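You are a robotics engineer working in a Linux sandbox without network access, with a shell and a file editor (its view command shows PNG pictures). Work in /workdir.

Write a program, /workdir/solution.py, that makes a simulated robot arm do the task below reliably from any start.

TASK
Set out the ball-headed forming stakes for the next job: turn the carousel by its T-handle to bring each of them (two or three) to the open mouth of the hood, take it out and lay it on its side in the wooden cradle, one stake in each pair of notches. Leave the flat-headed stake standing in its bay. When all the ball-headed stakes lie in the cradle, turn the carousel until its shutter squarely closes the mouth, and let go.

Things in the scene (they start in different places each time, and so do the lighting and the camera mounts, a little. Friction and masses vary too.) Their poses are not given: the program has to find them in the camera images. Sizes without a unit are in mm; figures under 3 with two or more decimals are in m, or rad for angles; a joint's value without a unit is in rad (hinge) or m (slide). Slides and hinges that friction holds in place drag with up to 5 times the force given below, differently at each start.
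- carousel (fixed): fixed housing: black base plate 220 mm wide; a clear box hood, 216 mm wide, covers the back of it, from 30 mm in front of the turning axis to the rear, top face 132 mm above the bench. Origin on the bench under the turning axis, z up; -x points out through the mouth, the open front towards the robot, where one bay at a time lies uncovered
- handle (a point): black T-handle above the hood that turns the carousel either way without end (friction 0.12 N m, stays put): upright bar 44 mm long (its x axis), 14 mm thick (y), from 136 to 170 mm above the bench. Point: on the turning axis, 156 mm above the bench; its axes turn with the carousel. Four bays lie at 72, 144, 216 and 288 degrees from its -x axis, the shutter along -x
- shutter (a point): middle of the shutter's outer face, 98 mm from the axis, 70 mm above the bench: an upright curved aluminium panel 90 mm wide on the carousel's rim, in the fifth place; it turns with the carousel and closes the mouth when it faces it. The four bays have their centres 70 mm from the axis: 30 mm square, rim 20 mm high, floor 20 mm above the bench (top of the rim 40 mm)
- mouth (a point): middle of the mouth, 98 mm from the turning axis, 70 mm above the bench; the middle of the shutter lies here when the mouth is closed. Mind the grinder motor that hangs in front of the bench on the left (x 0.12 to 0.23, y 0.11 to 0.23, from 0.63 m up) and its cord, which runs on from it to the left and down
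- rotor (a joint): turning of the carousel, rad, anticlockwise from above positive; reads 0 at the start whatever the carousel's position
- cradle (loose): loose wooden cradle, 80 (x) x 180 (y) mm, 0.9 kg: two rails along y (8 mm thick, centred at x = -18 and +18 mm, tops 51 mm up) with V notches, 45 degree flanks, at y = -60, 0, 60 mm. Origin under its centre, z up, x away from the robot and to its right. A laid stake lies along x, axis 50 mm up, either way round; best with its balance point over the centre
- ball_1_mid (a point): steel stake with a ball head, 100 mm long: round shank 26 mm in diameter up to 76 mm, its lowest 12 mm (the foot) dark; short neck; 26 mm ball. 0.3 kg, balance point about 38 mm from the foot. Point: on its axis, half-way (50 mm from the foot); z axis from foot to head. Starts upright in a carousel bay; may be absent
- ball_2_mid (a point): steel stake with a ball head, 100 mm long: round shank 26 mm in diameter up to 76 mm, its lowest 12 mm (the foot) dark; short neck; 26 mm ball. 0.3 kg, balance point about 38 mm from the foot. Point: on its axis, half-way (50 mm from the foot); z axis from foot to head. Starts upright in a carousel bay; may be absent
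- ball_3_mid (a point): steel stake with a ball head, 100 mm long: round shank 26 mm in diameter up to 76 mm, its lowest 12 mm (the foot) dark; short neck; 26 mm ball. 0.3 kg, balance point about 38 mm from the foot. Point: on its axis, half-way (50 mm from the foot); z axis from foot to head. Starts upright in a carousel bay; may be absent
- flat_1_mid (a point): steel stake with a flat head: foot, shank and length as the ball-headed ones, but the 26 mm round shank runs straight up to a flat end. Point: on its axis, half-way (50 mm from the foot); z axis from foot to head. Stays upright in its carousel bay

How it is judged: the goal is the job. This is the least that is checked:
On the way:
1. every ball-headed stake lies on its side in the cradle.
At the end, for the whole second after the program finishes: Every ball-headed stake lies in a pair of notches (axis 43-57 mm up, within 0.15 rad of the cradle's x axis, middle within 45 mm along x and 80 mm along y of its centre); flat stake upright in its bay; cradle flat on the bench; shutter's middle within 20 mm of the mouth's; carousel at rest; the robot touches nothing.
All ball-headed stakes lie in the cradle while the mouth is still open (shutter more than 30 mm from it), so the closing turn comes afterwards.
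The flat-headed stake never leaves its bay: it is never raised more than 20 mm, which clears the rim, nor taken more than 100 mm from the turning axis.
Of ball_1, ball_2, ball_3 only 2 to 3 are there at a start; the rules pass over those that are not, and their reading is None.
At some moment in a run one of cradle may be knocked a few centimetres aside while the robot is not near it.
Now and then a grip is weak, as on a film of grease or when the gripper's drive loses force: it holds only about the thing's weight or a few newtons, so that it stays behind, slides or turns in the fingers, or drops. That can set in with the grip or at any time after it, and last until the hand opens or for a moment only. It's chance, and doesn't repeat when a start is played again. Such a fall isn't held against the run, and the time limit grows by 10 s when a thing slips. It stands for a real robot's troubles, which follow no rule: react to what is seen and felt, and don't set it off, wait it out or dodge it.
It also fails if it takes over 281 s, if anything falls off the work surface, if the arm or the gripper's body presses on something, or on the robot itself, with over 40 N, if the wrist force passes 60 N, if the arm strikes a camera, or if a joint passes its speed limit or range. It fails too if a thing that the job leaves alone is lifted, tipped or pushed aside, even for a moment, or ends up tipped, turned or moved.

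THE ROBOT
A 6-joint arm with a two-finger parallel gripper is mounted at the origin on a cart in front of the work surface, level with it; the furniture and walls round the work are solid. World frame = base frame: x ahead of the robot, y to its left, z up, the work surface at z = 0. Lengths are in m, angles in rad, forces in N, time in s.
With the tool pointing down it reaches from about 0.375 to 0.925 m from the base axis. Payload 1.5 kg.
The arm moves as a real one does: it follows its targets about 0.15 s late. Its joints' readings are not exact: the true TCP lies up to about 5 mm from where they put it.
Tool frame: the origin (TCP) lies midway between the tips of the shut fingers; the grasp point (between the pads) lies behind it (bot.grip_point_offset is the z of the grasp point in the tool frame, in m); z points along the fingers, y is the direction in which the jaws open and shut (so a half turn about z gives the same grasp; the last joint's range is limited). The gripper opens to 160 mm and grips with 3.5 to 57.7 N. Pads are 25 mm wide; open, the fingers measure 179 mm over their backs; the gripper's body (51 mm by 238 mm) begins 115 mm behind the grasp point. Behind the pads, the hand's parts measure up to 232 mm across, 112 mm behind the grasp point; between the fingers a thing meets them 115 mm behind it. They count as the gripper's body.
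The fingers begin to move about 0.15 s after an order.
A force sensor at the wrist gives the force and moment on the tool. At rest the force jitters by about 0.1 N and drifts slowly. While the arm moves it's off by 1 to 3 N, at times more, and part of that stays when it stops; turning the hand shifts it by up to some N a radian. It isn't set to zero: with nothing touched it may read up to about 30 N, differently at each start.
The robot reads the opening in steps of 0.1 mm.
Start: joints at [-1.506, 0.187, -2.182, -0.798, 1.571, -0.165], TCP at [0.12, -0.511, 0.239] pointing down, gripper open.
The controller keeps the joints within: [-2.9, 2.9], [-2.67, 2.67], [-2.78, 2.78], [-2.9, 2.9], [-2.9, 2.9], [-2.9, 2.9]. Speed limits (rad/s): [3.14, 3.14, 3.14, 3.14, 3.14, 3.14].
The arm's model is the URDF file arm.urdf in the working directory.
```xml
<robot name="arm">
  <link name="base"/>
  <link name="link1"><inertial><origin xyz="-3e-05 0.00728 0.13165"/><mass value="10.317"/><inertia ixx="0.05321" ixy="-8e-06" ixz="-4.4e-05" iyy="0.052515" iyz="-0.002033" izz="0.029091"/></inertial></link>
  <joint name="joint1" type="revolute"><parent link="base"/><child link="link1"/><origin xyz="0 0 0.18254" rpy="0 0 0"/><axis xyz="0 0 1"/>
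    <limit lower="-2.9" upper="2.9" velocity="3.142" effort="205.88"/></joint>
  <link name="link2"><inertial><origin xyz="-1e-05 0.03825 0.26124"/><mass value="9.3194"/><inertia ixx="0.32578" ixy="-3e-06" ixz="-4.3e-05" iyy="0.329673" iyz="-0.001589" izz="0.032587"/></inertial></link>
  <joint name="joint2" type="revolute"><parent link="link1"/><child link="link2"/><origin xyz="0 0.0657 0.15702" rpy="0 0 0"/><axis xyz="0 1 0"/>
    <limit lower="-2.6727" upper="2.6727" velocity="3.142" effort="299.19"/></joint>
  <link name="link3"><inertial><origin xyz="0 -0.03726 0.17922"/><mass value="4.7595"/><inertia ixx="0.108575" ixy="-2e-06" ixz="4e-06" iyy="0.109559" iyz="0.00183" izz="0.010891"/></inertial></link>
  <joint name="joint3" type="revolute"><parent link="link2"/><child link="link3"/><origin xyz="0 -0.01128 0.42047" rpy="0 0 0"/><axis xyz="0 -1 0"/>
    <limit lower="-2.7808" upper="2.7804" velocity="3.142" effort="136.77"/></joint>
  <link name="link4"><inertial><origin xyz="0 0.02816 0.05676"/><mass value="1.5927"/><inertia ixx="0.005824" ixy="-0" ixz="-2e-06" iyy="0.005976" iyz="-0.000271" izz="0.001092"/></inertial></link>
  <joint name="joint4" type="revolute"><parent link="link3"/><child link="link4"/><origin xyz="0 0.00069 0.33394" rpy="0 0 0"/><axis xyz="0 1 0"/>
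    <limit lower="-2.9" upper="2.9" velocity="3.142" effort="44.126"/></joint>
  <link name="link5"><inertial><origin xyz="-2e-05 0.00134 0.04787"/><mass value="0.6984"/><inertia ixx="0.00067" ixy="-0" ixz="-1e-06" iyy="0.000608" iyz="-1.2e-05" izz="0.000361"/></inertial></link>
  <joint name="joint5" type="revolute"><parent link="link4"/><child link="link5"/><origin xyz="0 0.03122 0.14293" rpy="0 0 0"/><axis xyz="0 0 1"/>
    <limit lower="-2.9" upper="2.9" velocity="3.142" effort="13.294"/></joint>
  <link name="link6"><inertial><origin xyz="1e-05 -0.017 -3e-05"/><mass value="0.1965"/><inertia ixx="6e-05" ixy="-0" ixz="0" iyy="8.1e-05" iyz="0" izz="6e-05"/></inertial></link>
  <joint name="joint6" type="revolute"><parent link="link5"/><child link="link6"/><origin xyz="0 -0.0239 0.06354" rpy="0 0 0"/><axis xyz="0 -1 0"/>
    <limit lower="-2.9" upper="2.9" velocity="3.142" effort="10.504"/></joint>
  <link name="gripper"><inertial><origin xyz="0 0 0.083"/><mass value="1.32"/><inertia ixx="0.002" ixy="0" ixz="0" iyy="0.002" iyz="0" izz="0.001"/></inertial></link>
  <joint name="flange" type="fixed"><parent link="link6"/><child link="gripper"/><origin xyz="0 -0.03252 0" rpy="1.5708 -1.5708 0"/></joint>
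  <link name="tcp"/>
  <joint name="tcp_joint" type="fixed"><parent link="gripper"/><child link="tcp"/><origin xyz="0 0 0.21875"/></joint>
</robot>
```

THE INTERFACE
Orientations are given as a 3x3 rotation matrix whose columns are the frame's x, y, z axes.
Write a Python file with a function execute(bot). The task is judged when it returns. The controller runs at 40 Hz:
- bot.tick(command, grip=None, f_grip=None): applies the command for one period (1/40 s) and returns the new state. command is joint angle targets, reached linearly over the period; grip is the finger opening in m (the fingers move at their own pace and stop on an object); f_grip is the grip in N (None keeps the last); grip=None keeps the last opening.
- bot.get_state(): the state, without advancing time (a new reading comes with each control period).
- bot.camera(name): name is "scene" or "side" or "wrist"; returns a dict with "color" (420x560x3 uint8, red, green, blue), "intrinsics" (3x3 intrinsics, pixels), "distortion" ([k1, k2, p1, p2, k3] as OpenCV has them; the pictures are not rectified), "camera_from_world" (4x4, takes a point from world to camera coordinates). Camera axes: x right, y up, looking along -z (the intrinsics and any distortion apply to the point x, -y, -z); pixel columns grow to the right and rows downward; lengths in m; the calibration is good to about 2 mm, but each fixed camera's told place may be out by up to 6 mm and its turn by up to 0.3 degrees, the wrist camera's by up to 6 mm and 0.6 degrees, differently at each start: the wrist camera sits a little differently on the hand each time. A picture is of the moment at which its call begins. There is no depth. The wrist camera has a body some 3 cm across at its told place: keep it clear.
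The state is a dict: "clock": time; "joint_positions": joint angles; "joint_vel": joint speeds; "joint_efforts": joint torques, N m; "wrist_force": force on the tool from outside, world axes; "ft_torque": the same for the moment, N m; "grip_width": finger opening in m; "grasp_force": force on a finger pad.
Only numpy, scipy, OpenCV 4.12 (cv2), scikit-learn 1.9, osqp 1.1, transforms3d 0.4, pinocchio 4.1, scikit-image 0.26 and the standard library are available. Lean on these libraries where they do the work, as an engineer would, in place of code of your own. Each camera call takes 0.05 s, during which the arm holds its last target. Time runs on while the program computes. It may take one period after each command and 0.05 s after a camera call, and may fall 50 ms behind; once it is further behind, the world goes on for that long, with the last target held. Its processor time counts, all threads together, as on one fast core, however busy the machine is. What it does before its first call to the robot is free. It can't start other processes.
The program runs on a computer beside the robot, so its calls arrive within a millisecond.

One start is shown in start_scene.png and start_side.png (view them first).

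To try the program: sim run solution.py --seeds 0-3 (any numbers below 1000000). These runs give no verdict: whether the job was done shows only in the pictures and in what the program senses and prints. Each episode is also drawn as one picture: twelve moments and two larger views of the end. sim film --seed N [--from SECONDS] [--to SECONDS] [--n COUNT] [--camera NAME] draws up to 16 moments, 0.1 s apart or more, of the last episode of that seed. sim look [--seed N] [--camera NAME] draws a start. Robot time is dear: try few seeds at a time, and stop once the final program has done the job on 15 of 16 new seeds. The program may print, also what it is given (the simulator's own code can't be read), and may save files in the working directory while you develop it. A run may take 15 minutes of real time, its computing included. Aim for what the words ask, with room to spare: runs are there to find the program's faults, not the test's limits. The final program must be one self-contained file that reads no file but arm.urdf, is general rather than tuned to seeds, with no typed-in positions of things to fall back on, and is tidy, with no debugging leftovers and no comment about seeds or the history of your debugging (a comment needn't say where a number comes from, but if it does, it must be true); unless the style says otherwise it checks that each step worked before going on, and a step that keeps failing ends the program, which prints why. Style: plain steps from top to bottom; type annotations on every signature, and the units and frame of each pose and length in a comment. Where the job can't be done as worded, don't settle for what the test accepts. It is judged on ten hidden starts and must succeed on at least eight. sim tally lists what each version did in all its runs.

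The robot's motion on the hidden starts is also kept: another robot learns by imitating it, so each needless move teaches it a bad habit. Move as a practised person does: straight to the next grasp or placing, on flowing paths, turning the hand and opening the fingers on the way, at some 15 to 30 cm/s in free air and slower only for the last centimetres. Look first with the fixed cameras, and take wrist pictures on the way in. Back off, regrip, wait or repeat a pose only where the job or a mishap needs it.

View /workdir/start_scene.png

View /workdir/start_side.png

```bash
cd /workdir; ls -la; cat arm.urdf | head -50; sim --help; nproc; python -V
```

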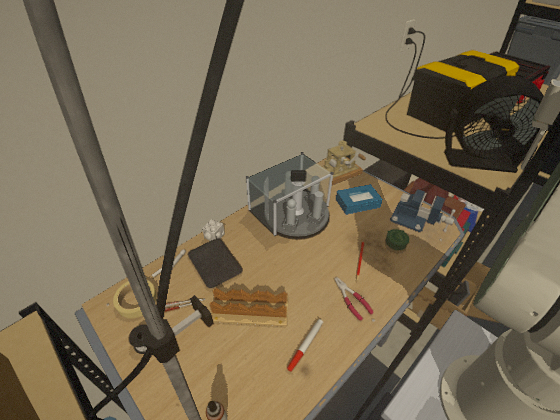

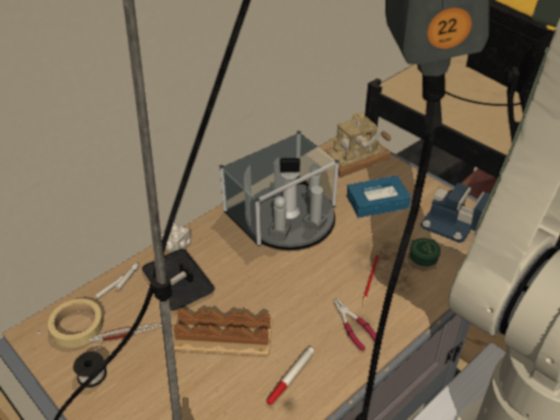

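```text
total 668
drwxr-xr-x  3 agent agent   4096 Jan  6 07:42 .
drwxr-xr-x 23 root  root    4096 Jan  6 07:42 ..
-rw-r--r--  1 agent agent   3054 Jan  1  1970 arm.urdf
drwxr-xr-x  2 agent agent   4096 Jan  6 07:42 pics
-rw-r--r--  1 agent agent 403590 Jan  1  1970 start_scene.png
-rw-r--r--  1 agent agent 261924 Jan  1  1970 start_side.png
<robot name="arm">
  <link name="base"/>
  <link name="link1"><inertial><origin xyz="-3e-05 0.00728 0.13165"/><mass value="10.317"/><inertia ixx="0.05321" ixy="-8e-06" ixz="-4.4e-05" iyy="0.052515" iyz="-0.002033" izz="0.029091"/></inertial></link>
  <joint name="joint1" type="revolute"><parent link="base"/><child link="link1"/><origin xyz="0 0 0.18254" rpy="0 0 0"/><axis xyz="0 0 1"/>
    <limit lower="-2.9" upper="2.9" velocity="3.142" effort="205.88"/></joint>
  <link name="link2"><inertial><origin xyz="-1e-05 0.03825 0.26124"/><mass value="9.3194"/><inertia ixx="0.32578" ixy="-3e-06" ixz="-4.3e-05" iyy="0.329673" iyz="-0.001589" izz="0.032587"/></inertial></link>
  <joint name="joint2" type="revolute"><parent link="link1"/><child link="link2"/><origin xyz="0 0.0657 0.15702" rpy="0 0 0"/><axis xyz="0 1 0"/>
    <limit lower="-2.6727" upper="2.6727" velocity="3.142" effort="299.19"/></joint>
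  <link name="link3"><inertial><origin xyz="0 -0.03726 0.17922"/><mass value="4.7595"/><inertia ixx="0.108575" ixy="-2e-06" ixz="4e-06" iyy="0.109559" iyz="0.00183" izz="0.010891"/></inertial></link>
  <joint name="joint3" type="revolute"><parent link="link2"/><child link="link3"/><origin xyz="0 -0.01128 0.42047" rpy="0 0 0"/><axis xyz="0 -1 0"/>
    <limit lower="-2.7808" upper="2.7804" velocity="3.142" effort="136.77"/></joint>
  <link name="link4"><inertial><origin xyz="0 0.02816 0.05676"/><mass value="1.5927"/><inertia ixx="0.005824" ixy="-0" ixz="-2e-06" iyy="0.005976" iyz="-0.000271" izz="0.001092"/></inertial></link>
  <joint name="joint4" type="revolute"><parent link="link3"/><child link="link4"/><origin xyz="0 0.00069 0.33394" rpy="0 0 0"/><axis xyz="0 1 0"/>
    <limit lower="-2.9" upper="2.9" velocity="3.142" effort="44.126"/></joint>
  <link name="link5"><inertial><origin xyz="-2e-05 0.00134 0.04787"/><mass value="0.6984"/><inertia ixx="0.00067" ixy="-0" ixz="-1e-06" iyy="0.000608" iyz="-1.2e-05" izz="0.000361"/></inertial></link>
  <joint name="joint5" type="revolute"><parent link="link4"/><child link="link5"/><origin xyz="0 0.03122 0.14293" rpy="0 0 0"/><axis xyz="0 0 1"/>
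    <limit lower="-2.9" upper="2.9" velocity="3.142" effort="13.294"/></joint>
  <link name="link6"><inertial><origin xyz="1e-05 -0.017 -3e-05"/><mass value="0.1965"/><inertia ixx="6e-05" ixy="-0" ixz="0" iyy="8.1e-05" iyz="0" izz="6e-05"/></inertial></link>
  <joint name="joint6" type="revolute"><parent link="link5"/><child link="link6"/><origin xyz="0 -0.0239 0.06354" rpy="0 0 0"/><axis xyz="0 -1 0"/>
    <limit lower="-2.9" upper="2.9" velocity="3.142" effort="10.504"/></joint>
  <link name="gripper"><inertial><origin xyz="0 0 0.083"/><mass value="1.32"/><inertia ixx="0.002" ixy="0" ixz="0" iyy="0.002" iyz="0" izz="0.001"/></inertial></link>
  <joint name="flange" type="fixed"><parent link="link6"/><child link="gripper"/><origin xyz="0 -0.03252 0" rpy="1.5708 -1.5708 0"/></joint>
  <link name="tcp"/>
  <joint name="tcp_joint" type="fixed"><parent link="gripper"/><child link="tcp"/><origin xyz="0 0 0.21875"/></joint>
</robot>usage: sim [-h] {run,look,film,tally} ...

positional arguments:
  {run,look,film,tally}

options:
  -h, --help            show this help message and exit
4
Python 3.13.15
```

```bash
cd /workdir; for c in run look film tally; do sim $c --help; done; ls pics; sim tally; sim look --seed 1; ls pics
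```

```text
usage: sim run [-h] [--seeds SEEDS] [--film] program

positional arguments:
  program

options:
  -h, --help     show this help message and exit
  --seeds SEEDS
  --film
usage: sim look [-h] [--seed SEED] [--camera CAMERA]

options:
  -h, --help       show this help message and exit
  --seed SEED
  --camera CAMERA
usage: sim film [-h] [--seed SEED] [--from START] [--to STOP] [--n N]
                [--camera CAMERA]

options:
  -h, --help       show this help message and exit
  --seed SEED
  --from START
  --to STOP
  --n N
  --camera CAMERA
usage: sim tally [-h] [program]

positional arguments:
  program

options:
  -h, --help  show this help message and exit
no runs yet
picture: /workdir/pics/look_1.png
look_1.png
```

View /workdir/pics/look_1.png

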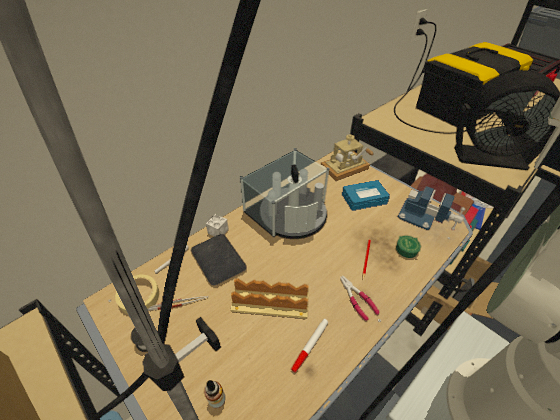

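```bash
cd /workdir; mkdir -p dev data; cat > dev/grab.py <<'E'
import numpy as np, pickle, time, os
def execute(bot):
    d={'state':bot.get_state()}
    for n in ('scene','side','wrist'):
        d[n]=bot.camera(n)
    print(d['state'], bot.grip_point_offset, [a for a in dir(bot) if not a.startswith('_')])
    for n in ('scene','side','wrist'):
        print(n,d[n]['intrinsics'],d[n]['distortion'],np.linalg.inv(d[n]['camera_from_world']))
    k=len([f for f in os.listdir('/workdir/data') if f.startswith('g')])
    pickle.dump(d,open(f'/workdir/data/g_{time.time():.3f}.pkl','wb'))
E
time sim run dev/grab.py --seeds 0-1; ls data pics
```

```text
seed 0: ran (1.45 s)
  peaks (forces smoothed over 0.04 s; joint_speed as a share of its limit): {'wrist_N': 0.13, 'joint_speed': 0.0}
  printed:
    {'clock': 0.0, 'joint_positions': array([-1.50621766,  0.18706173, -2.18966027, -0.79191692,  1.57080133,
           -0.16522392]), 'joint_vel': array([ 4.24569487e-04, -3.80309159e-05, -1.83195843e-03,  6.52232044e-06,
           -1.09973952e-03,  3.42369930e-04]), 'joint_efforts': array([ 1.19513703e-02, -3.44523235e+01,  1.96597144e+01, -5.01326400e+00,
           -8.89468756e-03,  5.82512546e-03]), 'wrist_force': array([  6.62877716,  12.6729959 , -21.22296067]), 'ft_torque': array([ 0.43577438, -0.02257747,  0.1233177 ]), 'grasp_force': 0.0, 'grip_width': 0.1599} -0.0115 ['IKError', 'camera', 'get_state', 'grip_point_offset', 'tick']
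    scene [[320.67426937   0.         275.22608228]
     [  0.         320.67426937 206.36982023]
     [  0.           0.           1.        ]] [-0.06103948  0.          0.          0.          0.        ] [[-0.72151374  0.46966829 -0.508753    0.16960863]
     [-0.69211358 -0.51035061  0.51041262  0.39962577]
     [-0.01991778  0.72038458  0.69328878  0.68891654]
     [ 0.          0.          0.          1.        ]]
    side [[644.03662304   0.         267.11909899]
     [  0.         644.03662304 212.23866386]
     [  0.           0.           1.        ]] [0.08426404 0.         0.         0.         0.        ] [[-0.66330266  0.49888565 -0.55780166 -0.1360071 ]
     [-0.74824445 -0.45471746  0.48307585  0.61859372]
     [-0.01264255  0.73779749  0.67490372  1.0085502 ]
     [ 0.          0.          0.          1.        ]]
    wrist [[297.75416433   0.         278.21683189]
     [  0.         297.75416433 207.99578829]
     [  0.           0.           1.        ]] [0.00965245 0.         0.         0.         0.        ] [[-0.97388682  0.22166651  0.04907574  0.14209233]
     [-0.22702904 -0.94940145 -0.21701316 -0.57020303]
     [-0.00151197 -0.22248787  0.97493429  0.43187639]
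     [ 0.          0.          0.          1.        ]]
seed 1: ran (1.45 s)
  peaks (forces smoothed over 0.04 s; joint_speed as a share of its limit): {'wrist_N': 0.13, 'joint_speed': 0.0}
  printed:
    {'clock': 0.0, 'joint_positions': array([-1.5062061 ,  0.18707233, -2.1896764 , -0.79192844,  1.5708046 ,
           -0.16519332]), 'joint_vel': array([-0.00026299,  0.00044665, -0.00168531,  0.00037895,  0.00081351,
            0.00120991]), 'joint_efforts': array([ 1.51169206e-02, -3.44714656e+01,  1.96669393e+01, -5.01109614e+00,
            7.23625207e-03,  1.35798578e-02]), 'wrist_force': array([  1.86856656, -12.12967321,  -5.47392619]), 'ft_torque': array([ 0.03285237, -0.01178513,  0.0472076 ]), 'grasp_force': 0.0, 'grip_width': 0.1599} -0.0115 ['IKError', 'camera', 'get_state', 'grip_point_offset', 'tick']
    scene [[320.67426937   0.         275.22608228]
     [  0.         320.67426937 206.36982023]
     [  0.           0.           1.        ]] [-0.06103948  0.          0.          0.          0.        ] [[-0.67890876  0.50566746 -0.53233759  0.18577973]
     [-0.73420704 -0.47228911  0.48773252  0.41801061]
     [-0.00478678  0.72197189  0.69190583  0.69158569]
     [ 0.          0.          0.          1.        ]]
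    side [[644.03662304   0.         267.11909899]
     [  0.         644.03662304 212.23866386]
     [  0.           0.           1.        ]] [0.08426404 0.         0.         0.         0.        ] [[-0.67653285  0.50541334 -0.53559374 -0.1184248 ]
     [-0.73639355 -0.46951677  0.48711246  0.62358532]
     [-0.0052771   0.72395536  0.68982664  1.03175276]
     [ 0.          0.          0.          1.        ]]
    wrist [[297.75416433   0.         278.21683189]
     [  0.         297.75416433 207.99578829]
     [  0.           0.           1.        ]] [0.00965245 0.         0.         0.         0.        ] [[-0.97388682  0.22166651  0.04907574  0.14209022]
     [-0.22702904 -0.94940145 -0.21701316 -0.57020348]
     [-0.00151197 -0.22248787  0.97493429  0.43186964]
     [ 0.          0.          0.          1.        ]]
2 run
data:
g_1799221428.011.pkl
g_1799221429.004.pkl

pics:
look_1.png

real	0m3.301s
user	0m0.030s
sys	0m0.000s
```

```bash
cd /workdir; sed -i '/print/d' dev/grab.py; sed -i '/^    for n in .*:$/{N;/k=len/d}' dev/grab.py; cat dev/grab.py; sim run dev/grab.py --seeds 2-11 | grep seed
cat > dev/rn.py <<'E'
import glob,os,pickle,cv2,numpy as np
fs=sorted(glob.glob('data/g_*.pkl'))
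print(fs)
E
python dev/rn.py
```

```text
import numpy as np, pickle, time, os
def execute(bot):
    d={'state':bot.get_state()}
    for n in ('scene','side','wrist'):
        d[n]=bot.camera(n)
    pickle.dump(d,open(f'/workdir/data/g_{time.time():.3f}.pkl','wb'))
seed 2: ran (1.45 s)
seed 3: ran (1.45 s)
seed 4: ran (1.45 s)
seed 5: ran (1.45 s)
seed 6: ran (1.45 s)
seed 7: ran (1.45 s)
seed 8: ran (1.45 s)
seed 9: ran (1.45 s)
seed 10: ran (1.45 s)
seed 11: ran (1.45 s)
['data/g_1799221428.011.pkl', 'data/g_1799221429.004.pkl', 'data/g_1799221438.490.pkl', 'data/g_1799221438.547.pkl', 'data/g_1799221439.402.pkl', 'data/g_1799221439.403.pkl', 'data/g_1799221442.110.pkl', 'data/g_1799221442.246.pkl', 'data/g_1799221443.121.pkl', 'data/g_1799221443.130.pkl', 'data/g_1799221444.868.pkl', 'data/g_1799221445.029.pkl']
```

```bash
cd /workdir; cat > dev/m.py <<'E'
import glob,os,pickle,cv2,numpy as np
fs=sorted(glob.glob('data/g_*.pkl'))
D=[pickle.load(open(f,'rb')) for f in fs]
for n,(x0,y0,w,h),s in (('scene',(180,130,200,210),2.4),('side',(140,100,260,280),1.8)):
    T=[cv2.resize(d[n]['color'][y0:y0+h,x0:x0+w,::-1],None,fx=s,fy=s,interpolation=cv2.INTER_CUBIC) for d in D]
    cv2.imwrite(f'pics/m_{n}.png',np.vstack([np.hstack(T[i:i+4]) for i in range(0,12,4)]))
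cv2.imwrite('pics/w.png',D[0]['wrist']['color'][...,::-1])
E
python dev/m.py
```

View /workdir/pics/m_scene.png

View /workdir/pics/m_side.png

View /workdir/pics/w.png

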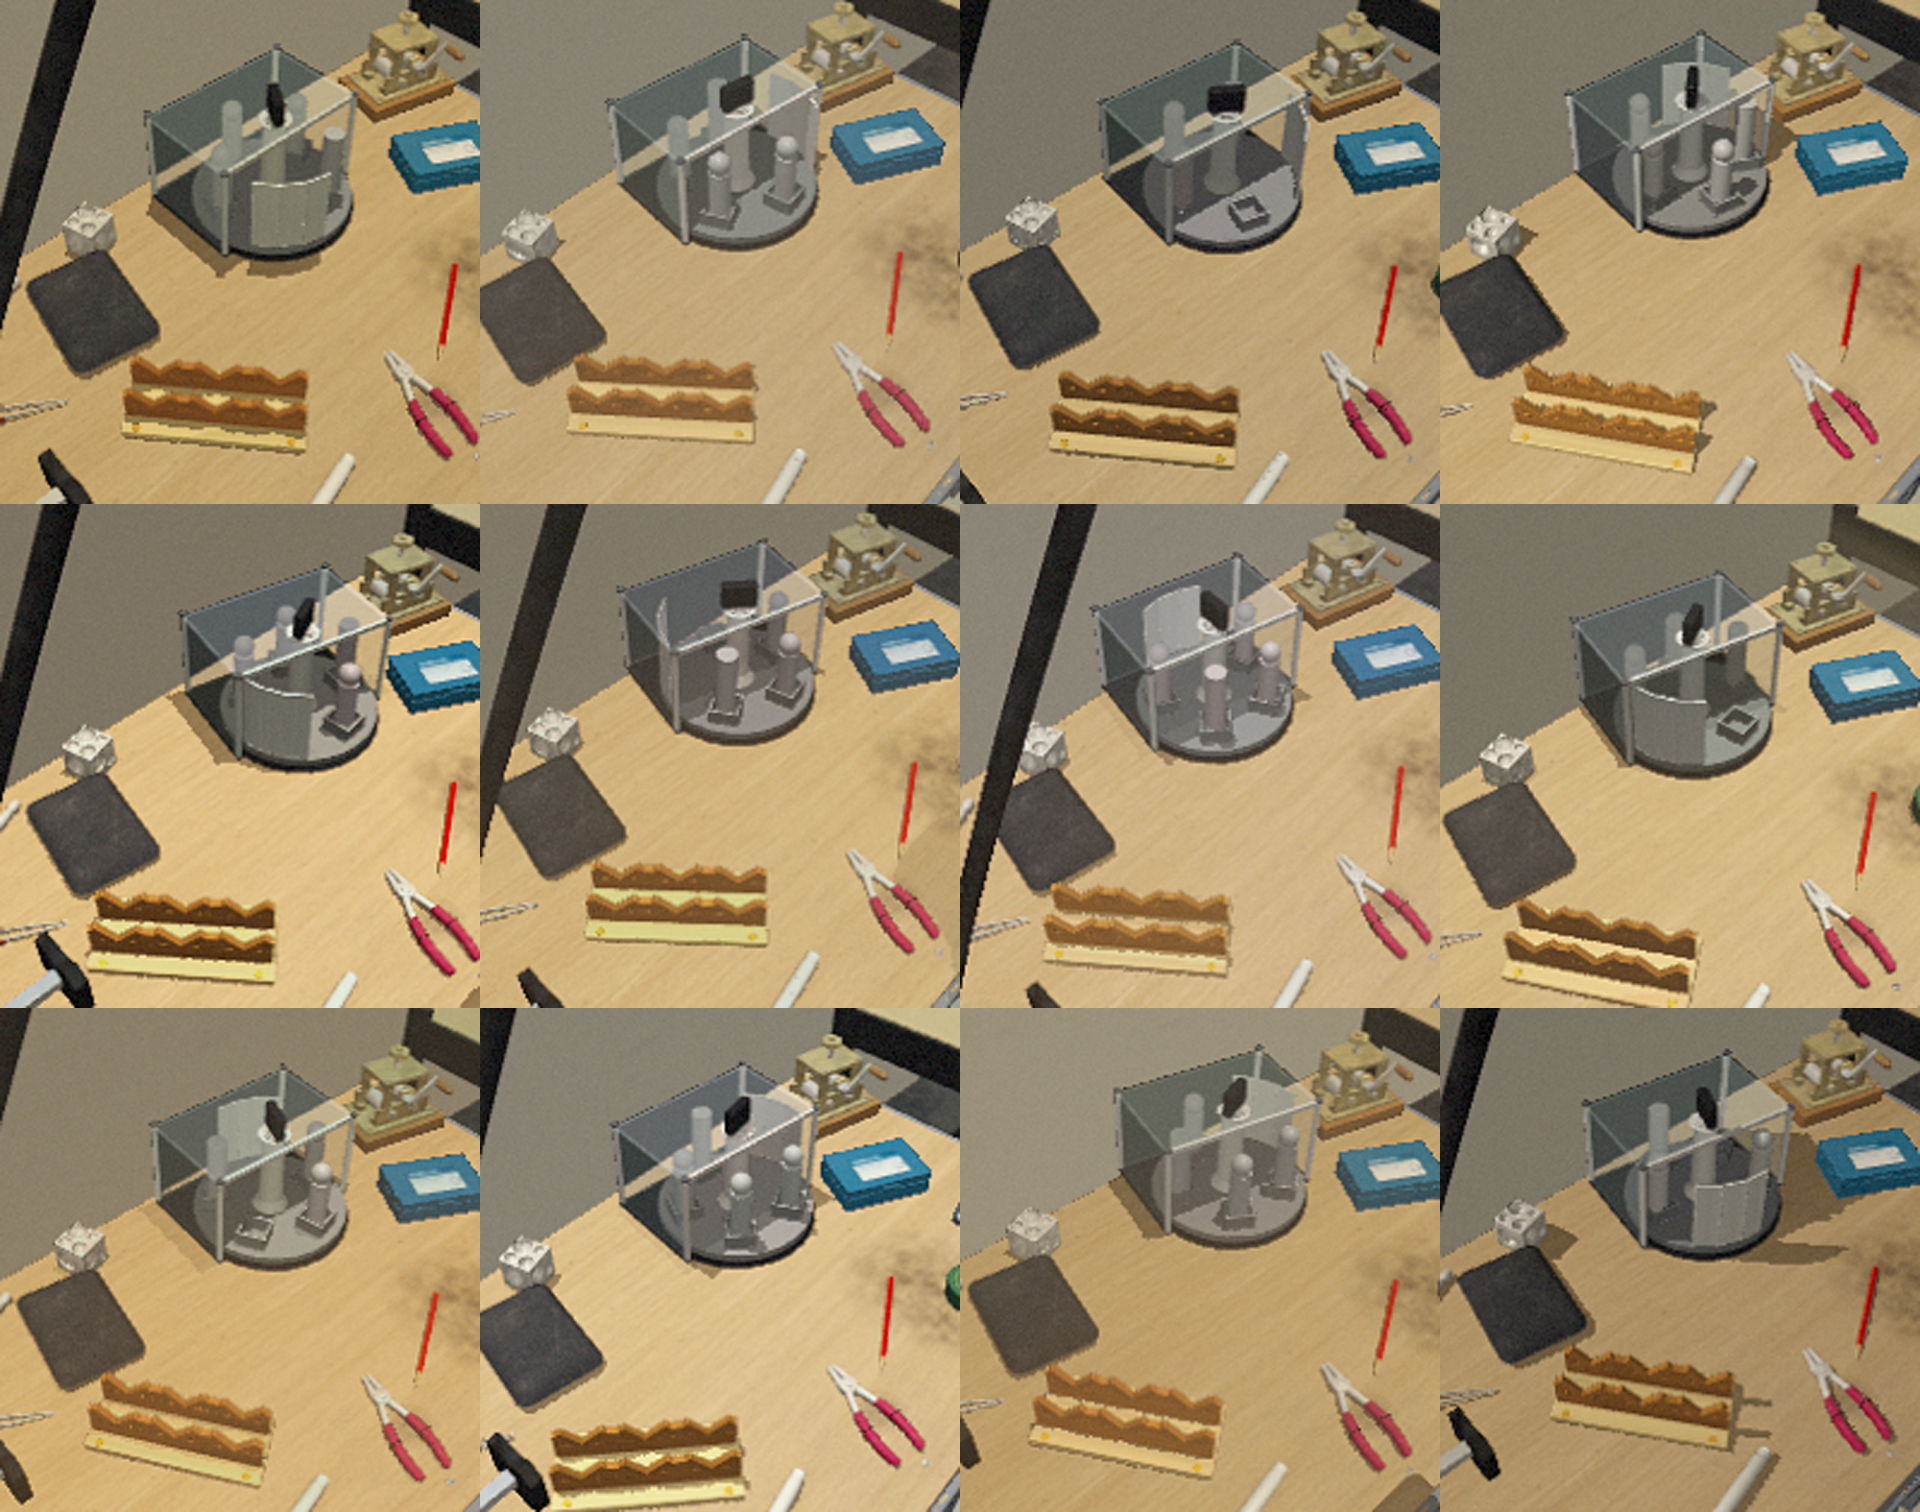

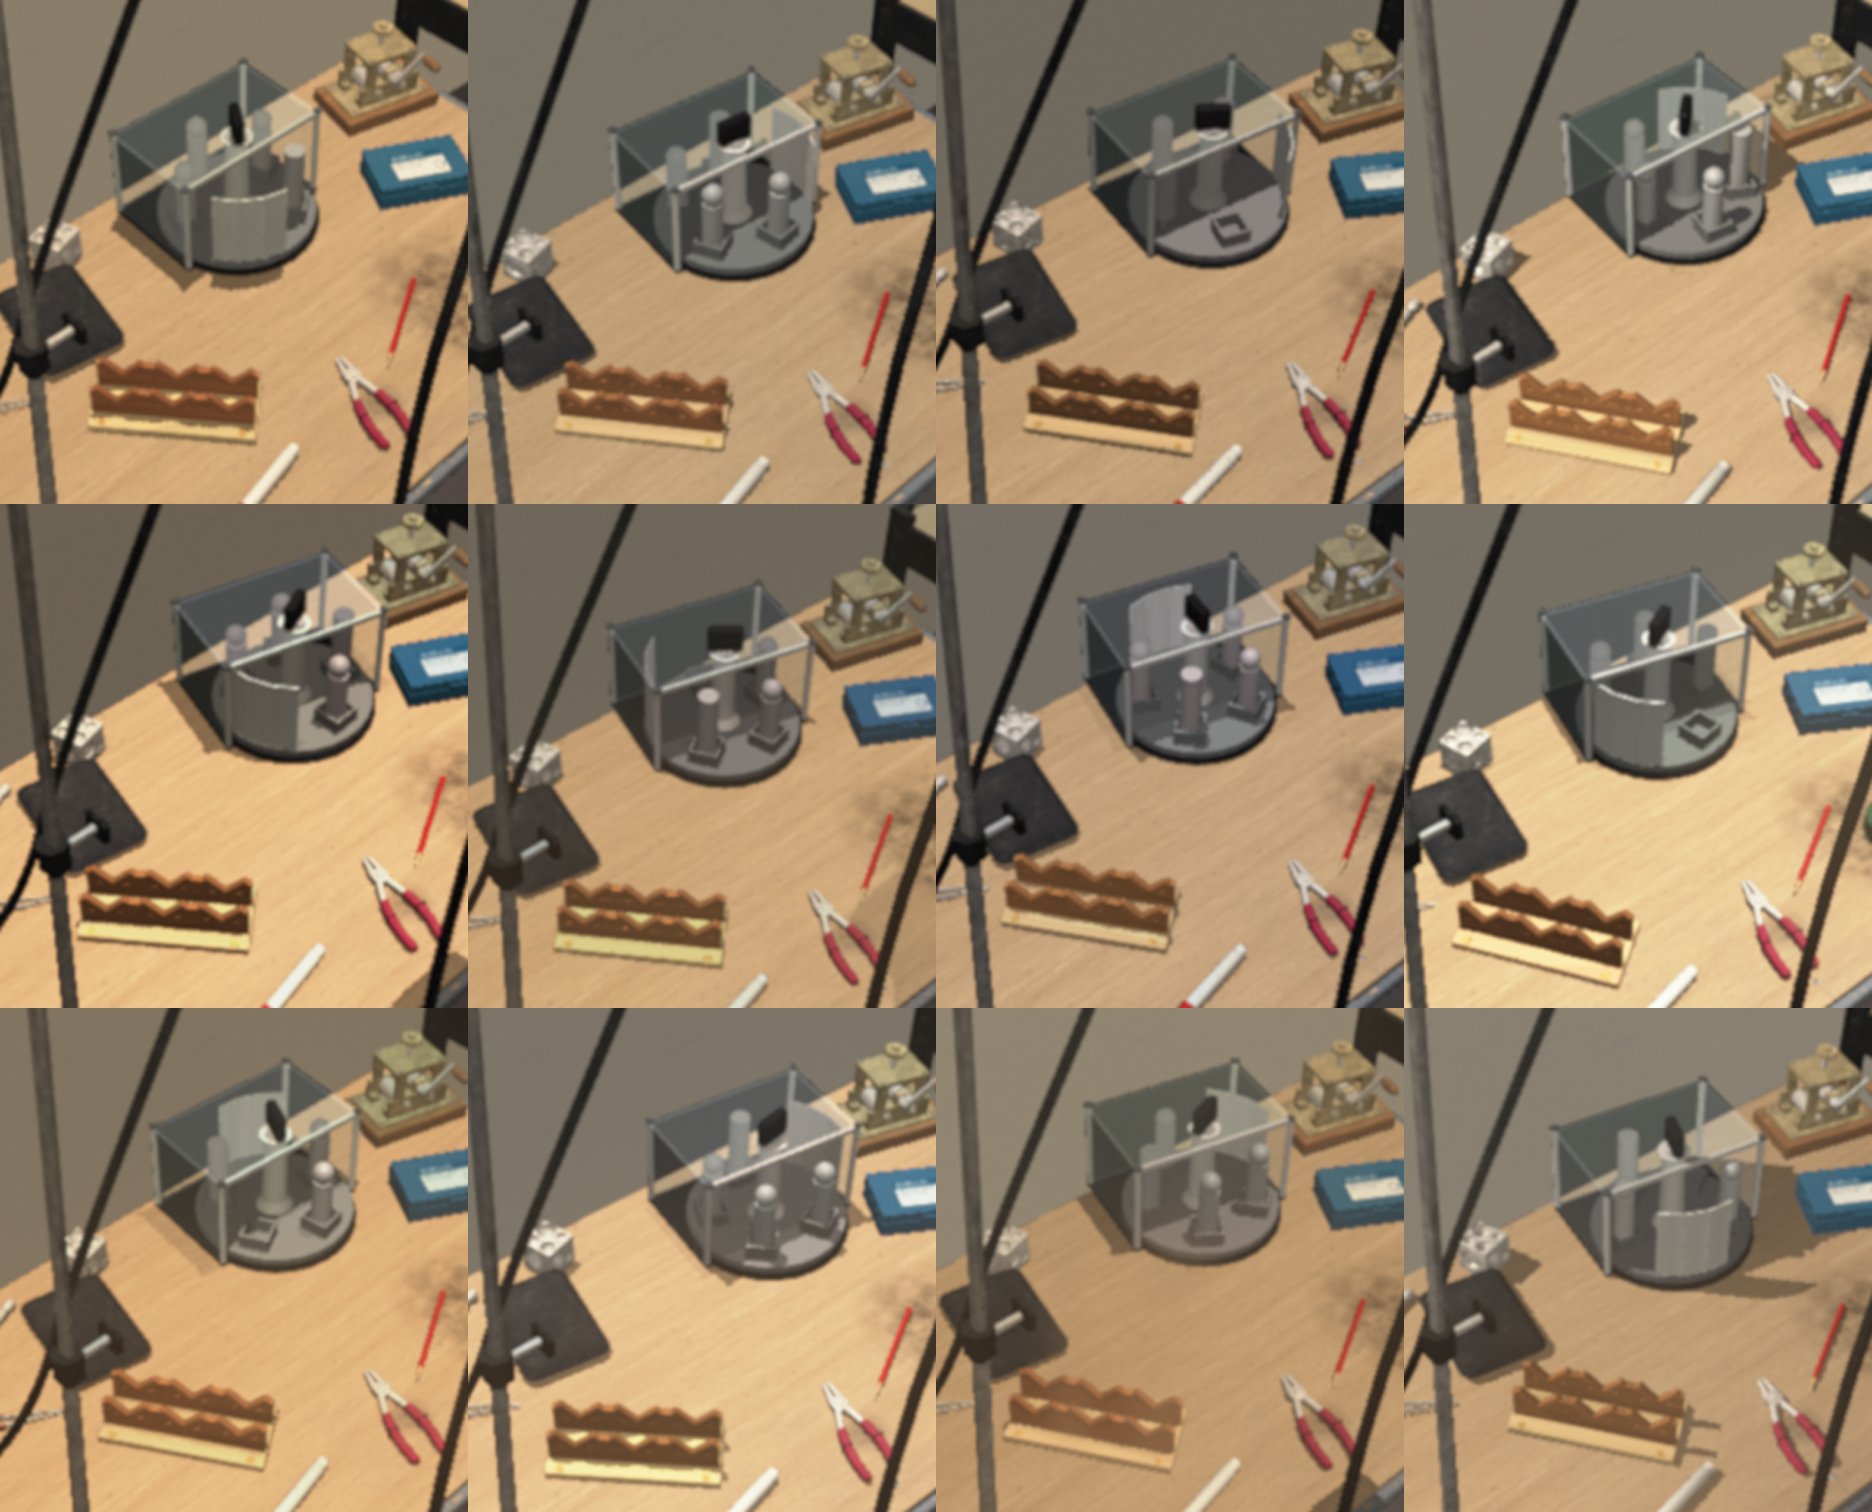

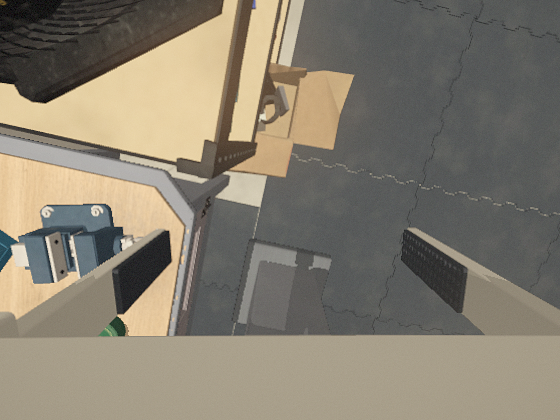

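```bash
cd /workdir; cat > dev/c.py <<'E'
import glob,os,pickle,cv2,numpy as np, pinocchio as pin
np.set_printoptions(precision=4,suppress=True,linewidth=160)
def load(p='data/g_*.pkl'): return [pickle.load(open(f,'rb')) for f in sorted(glob.glob(p))]
def proj(c,P):
    P=np.asarray(P,float);T=c['camera_from_world'];p=P@T[:3,:3].T+T[:3,3]
    x=p[...,0]/-p[...,2];y=p[...,1]/p[...,2];k=1+c['distortion'][0]*(x*x+y*y);K=c['intrinsics']
    return np.stack([K[0,0]*x*k+K[0,2],K[1,1]*y*k+K[1,2]],-1)
def ray(c,uv):
    n=cv2.undistortPoints(np.array(uv,float).reshape(-1,1,2),c['intrinsics'],np.array(c['distortion'])).reshape(2)
    T=np.linalg.inv(c['camera_from_world']);return T[:3,3],T[:3,:3]@[n[0],-n[1],-1]
def onz(c,uv,z):
    o,d=ray(c,uv);return o+d*(z-o[2])/d[2]
def ortho(c,z,x0,x1,y0,y1,r):
    X,Y=np.meshgrid(np.arange(x1,x0,-r),np.arange(y1,y0,-r),indexing='ij')
    uv=proj(c,np.stack([X,Y,X*0+z],-1)).astype(np.float32)
    return cv2.remap(c['color'][...,::-1].copy(),uv[...,0],uv[...,1],cv2.INTER_CUBIC)
M=pin.buildModelFromUrdf('/workdir/arm.urdf');DD=M.createData();F=M.getFrameId('tcp')
def fk(q):
    pin.framesForwardKinematics(M,DD,np.array(q,float));return DD.oMf[F].homogeneous.copy()
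E
cat > dev/o.py <<'E'
from c import *
D=load()
d=D[0]
im=ortho(d['scene'],0,0.1,1.1,-0.8,0.7,0.001)
for x in np.arange(.1,1.1,.1):
    r=int(round((1.1-x)*1000));cv2.line(im,(0,r),(1500,r),(0,255,0),1);cv2.putText(im,f'{x:.1f}',(0,r),0,.5,(0,0,255))
for y in np.arange(-.8,.7,.1):
    r=int(round((.7-y)*1000));cv2.line(im,(r,0),(r,1000),(0,255,0),1);cv2.putText(im,f'{y:.1f}',(r,15),0,.5,(0,0,255))
cv2.imwrite('pics/o.png',im)
T=fk(d['state']['joint_positions']);print(T)
for d in D[:3]:
  print(np.linalg.inv(fk(d['state']['joint_positions']))@np.linalg.inv(d['wrist']['camera_from_world']))
for d in D: print(np.linalg.inv(d['scene']['camera_from_world'])[:3,3],np.linalg.inv(d['side']['camera_from_world'])[:3,3])
c=D[0]['scene'];print(onz(c,(180+276/2.4,130+105/2.4),.156))
for n in ('scene','side'):
  cv2.imwrite(f'pics/big_{n}.png',cv2.resize(D[0][n]['color'][...,::-1],None,fx=3,fy=3,interpolation=cv2.INTER_CUBIC))
E
python dev/o.py
```

View /workdir/pics/o.png

View /workdir/pics/big_scene.png

View /workdir/pics/big_side.png

```text
[[ 0.2278 -0.9737 -0.0009  0.1192]
 [-0.9736 -0.2277  0.014  -0.5054]
 [-0.0138 -0.0023 -0.9999  0.2337]
 [ 0.      0.      0.      1.    ]]
[[-0.0007  0.9779  0.209   0.0656]
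 [ 1.      0.0009 -0.0006 -0.008 ]
 [-0.0008  0.209  -0.9779 -0.1991]
 [ 0.      0.      0.      1.    ]]
[[-0.0008  0.9779  0.209   0.0656]
 [ 1.      0.0009 -0.0006 -0.008 ]
 [-0.0008  0.209  -0.9779 -0.1991]
 [ 0.      0.      0.      1.    ]]
[[-0.0008  0.9779  0.209   0.0656]
 [ 1.      0.0009 -0.0006 -0.008 ]
 [-0.0008  0.209  -0.9779 -0.1991]
 [ 0.      0.      0.      1.    ]]
[0.1858 0.418  0.6916] [-0.1184  0.6236  1.0318]
[0.1696 0.3996 0.6889] [-0.136   0.6186  1.0086]
[0.1745 0.411  0.7018] [-0.1364  0.6161  1.0235]
[0.1649 0.3993 0.6975] [-0.1133  0.6185  1.0268]
[0.1765 0.4273 0.6902] [-0.1075  0.6134  1.0176]
[0.181  0.4218 0.7132] [-0.1294  0.6249  1.0323]
[0.1873 0.4275 0.7143] [-0.1332  0.6135  1.0328]
[0.1557 0.4063 0.6859] [-0.1342  0.5996  1.0028]
[0.1547 0.4191 0.7091] [-0.1075  0.6267  1.0255]
[0.1661 0.4318 0.6895] [-0.1172  0.5989  1.0155]
[0.1564 0.4208 0.6878] [-0.1214  0.6388  1.0084]
[0.1569 0.4234 0.7098] [-0.1307  0.6159  1.0136]
[ 0.6549 -0.0851  0.156 ]
```

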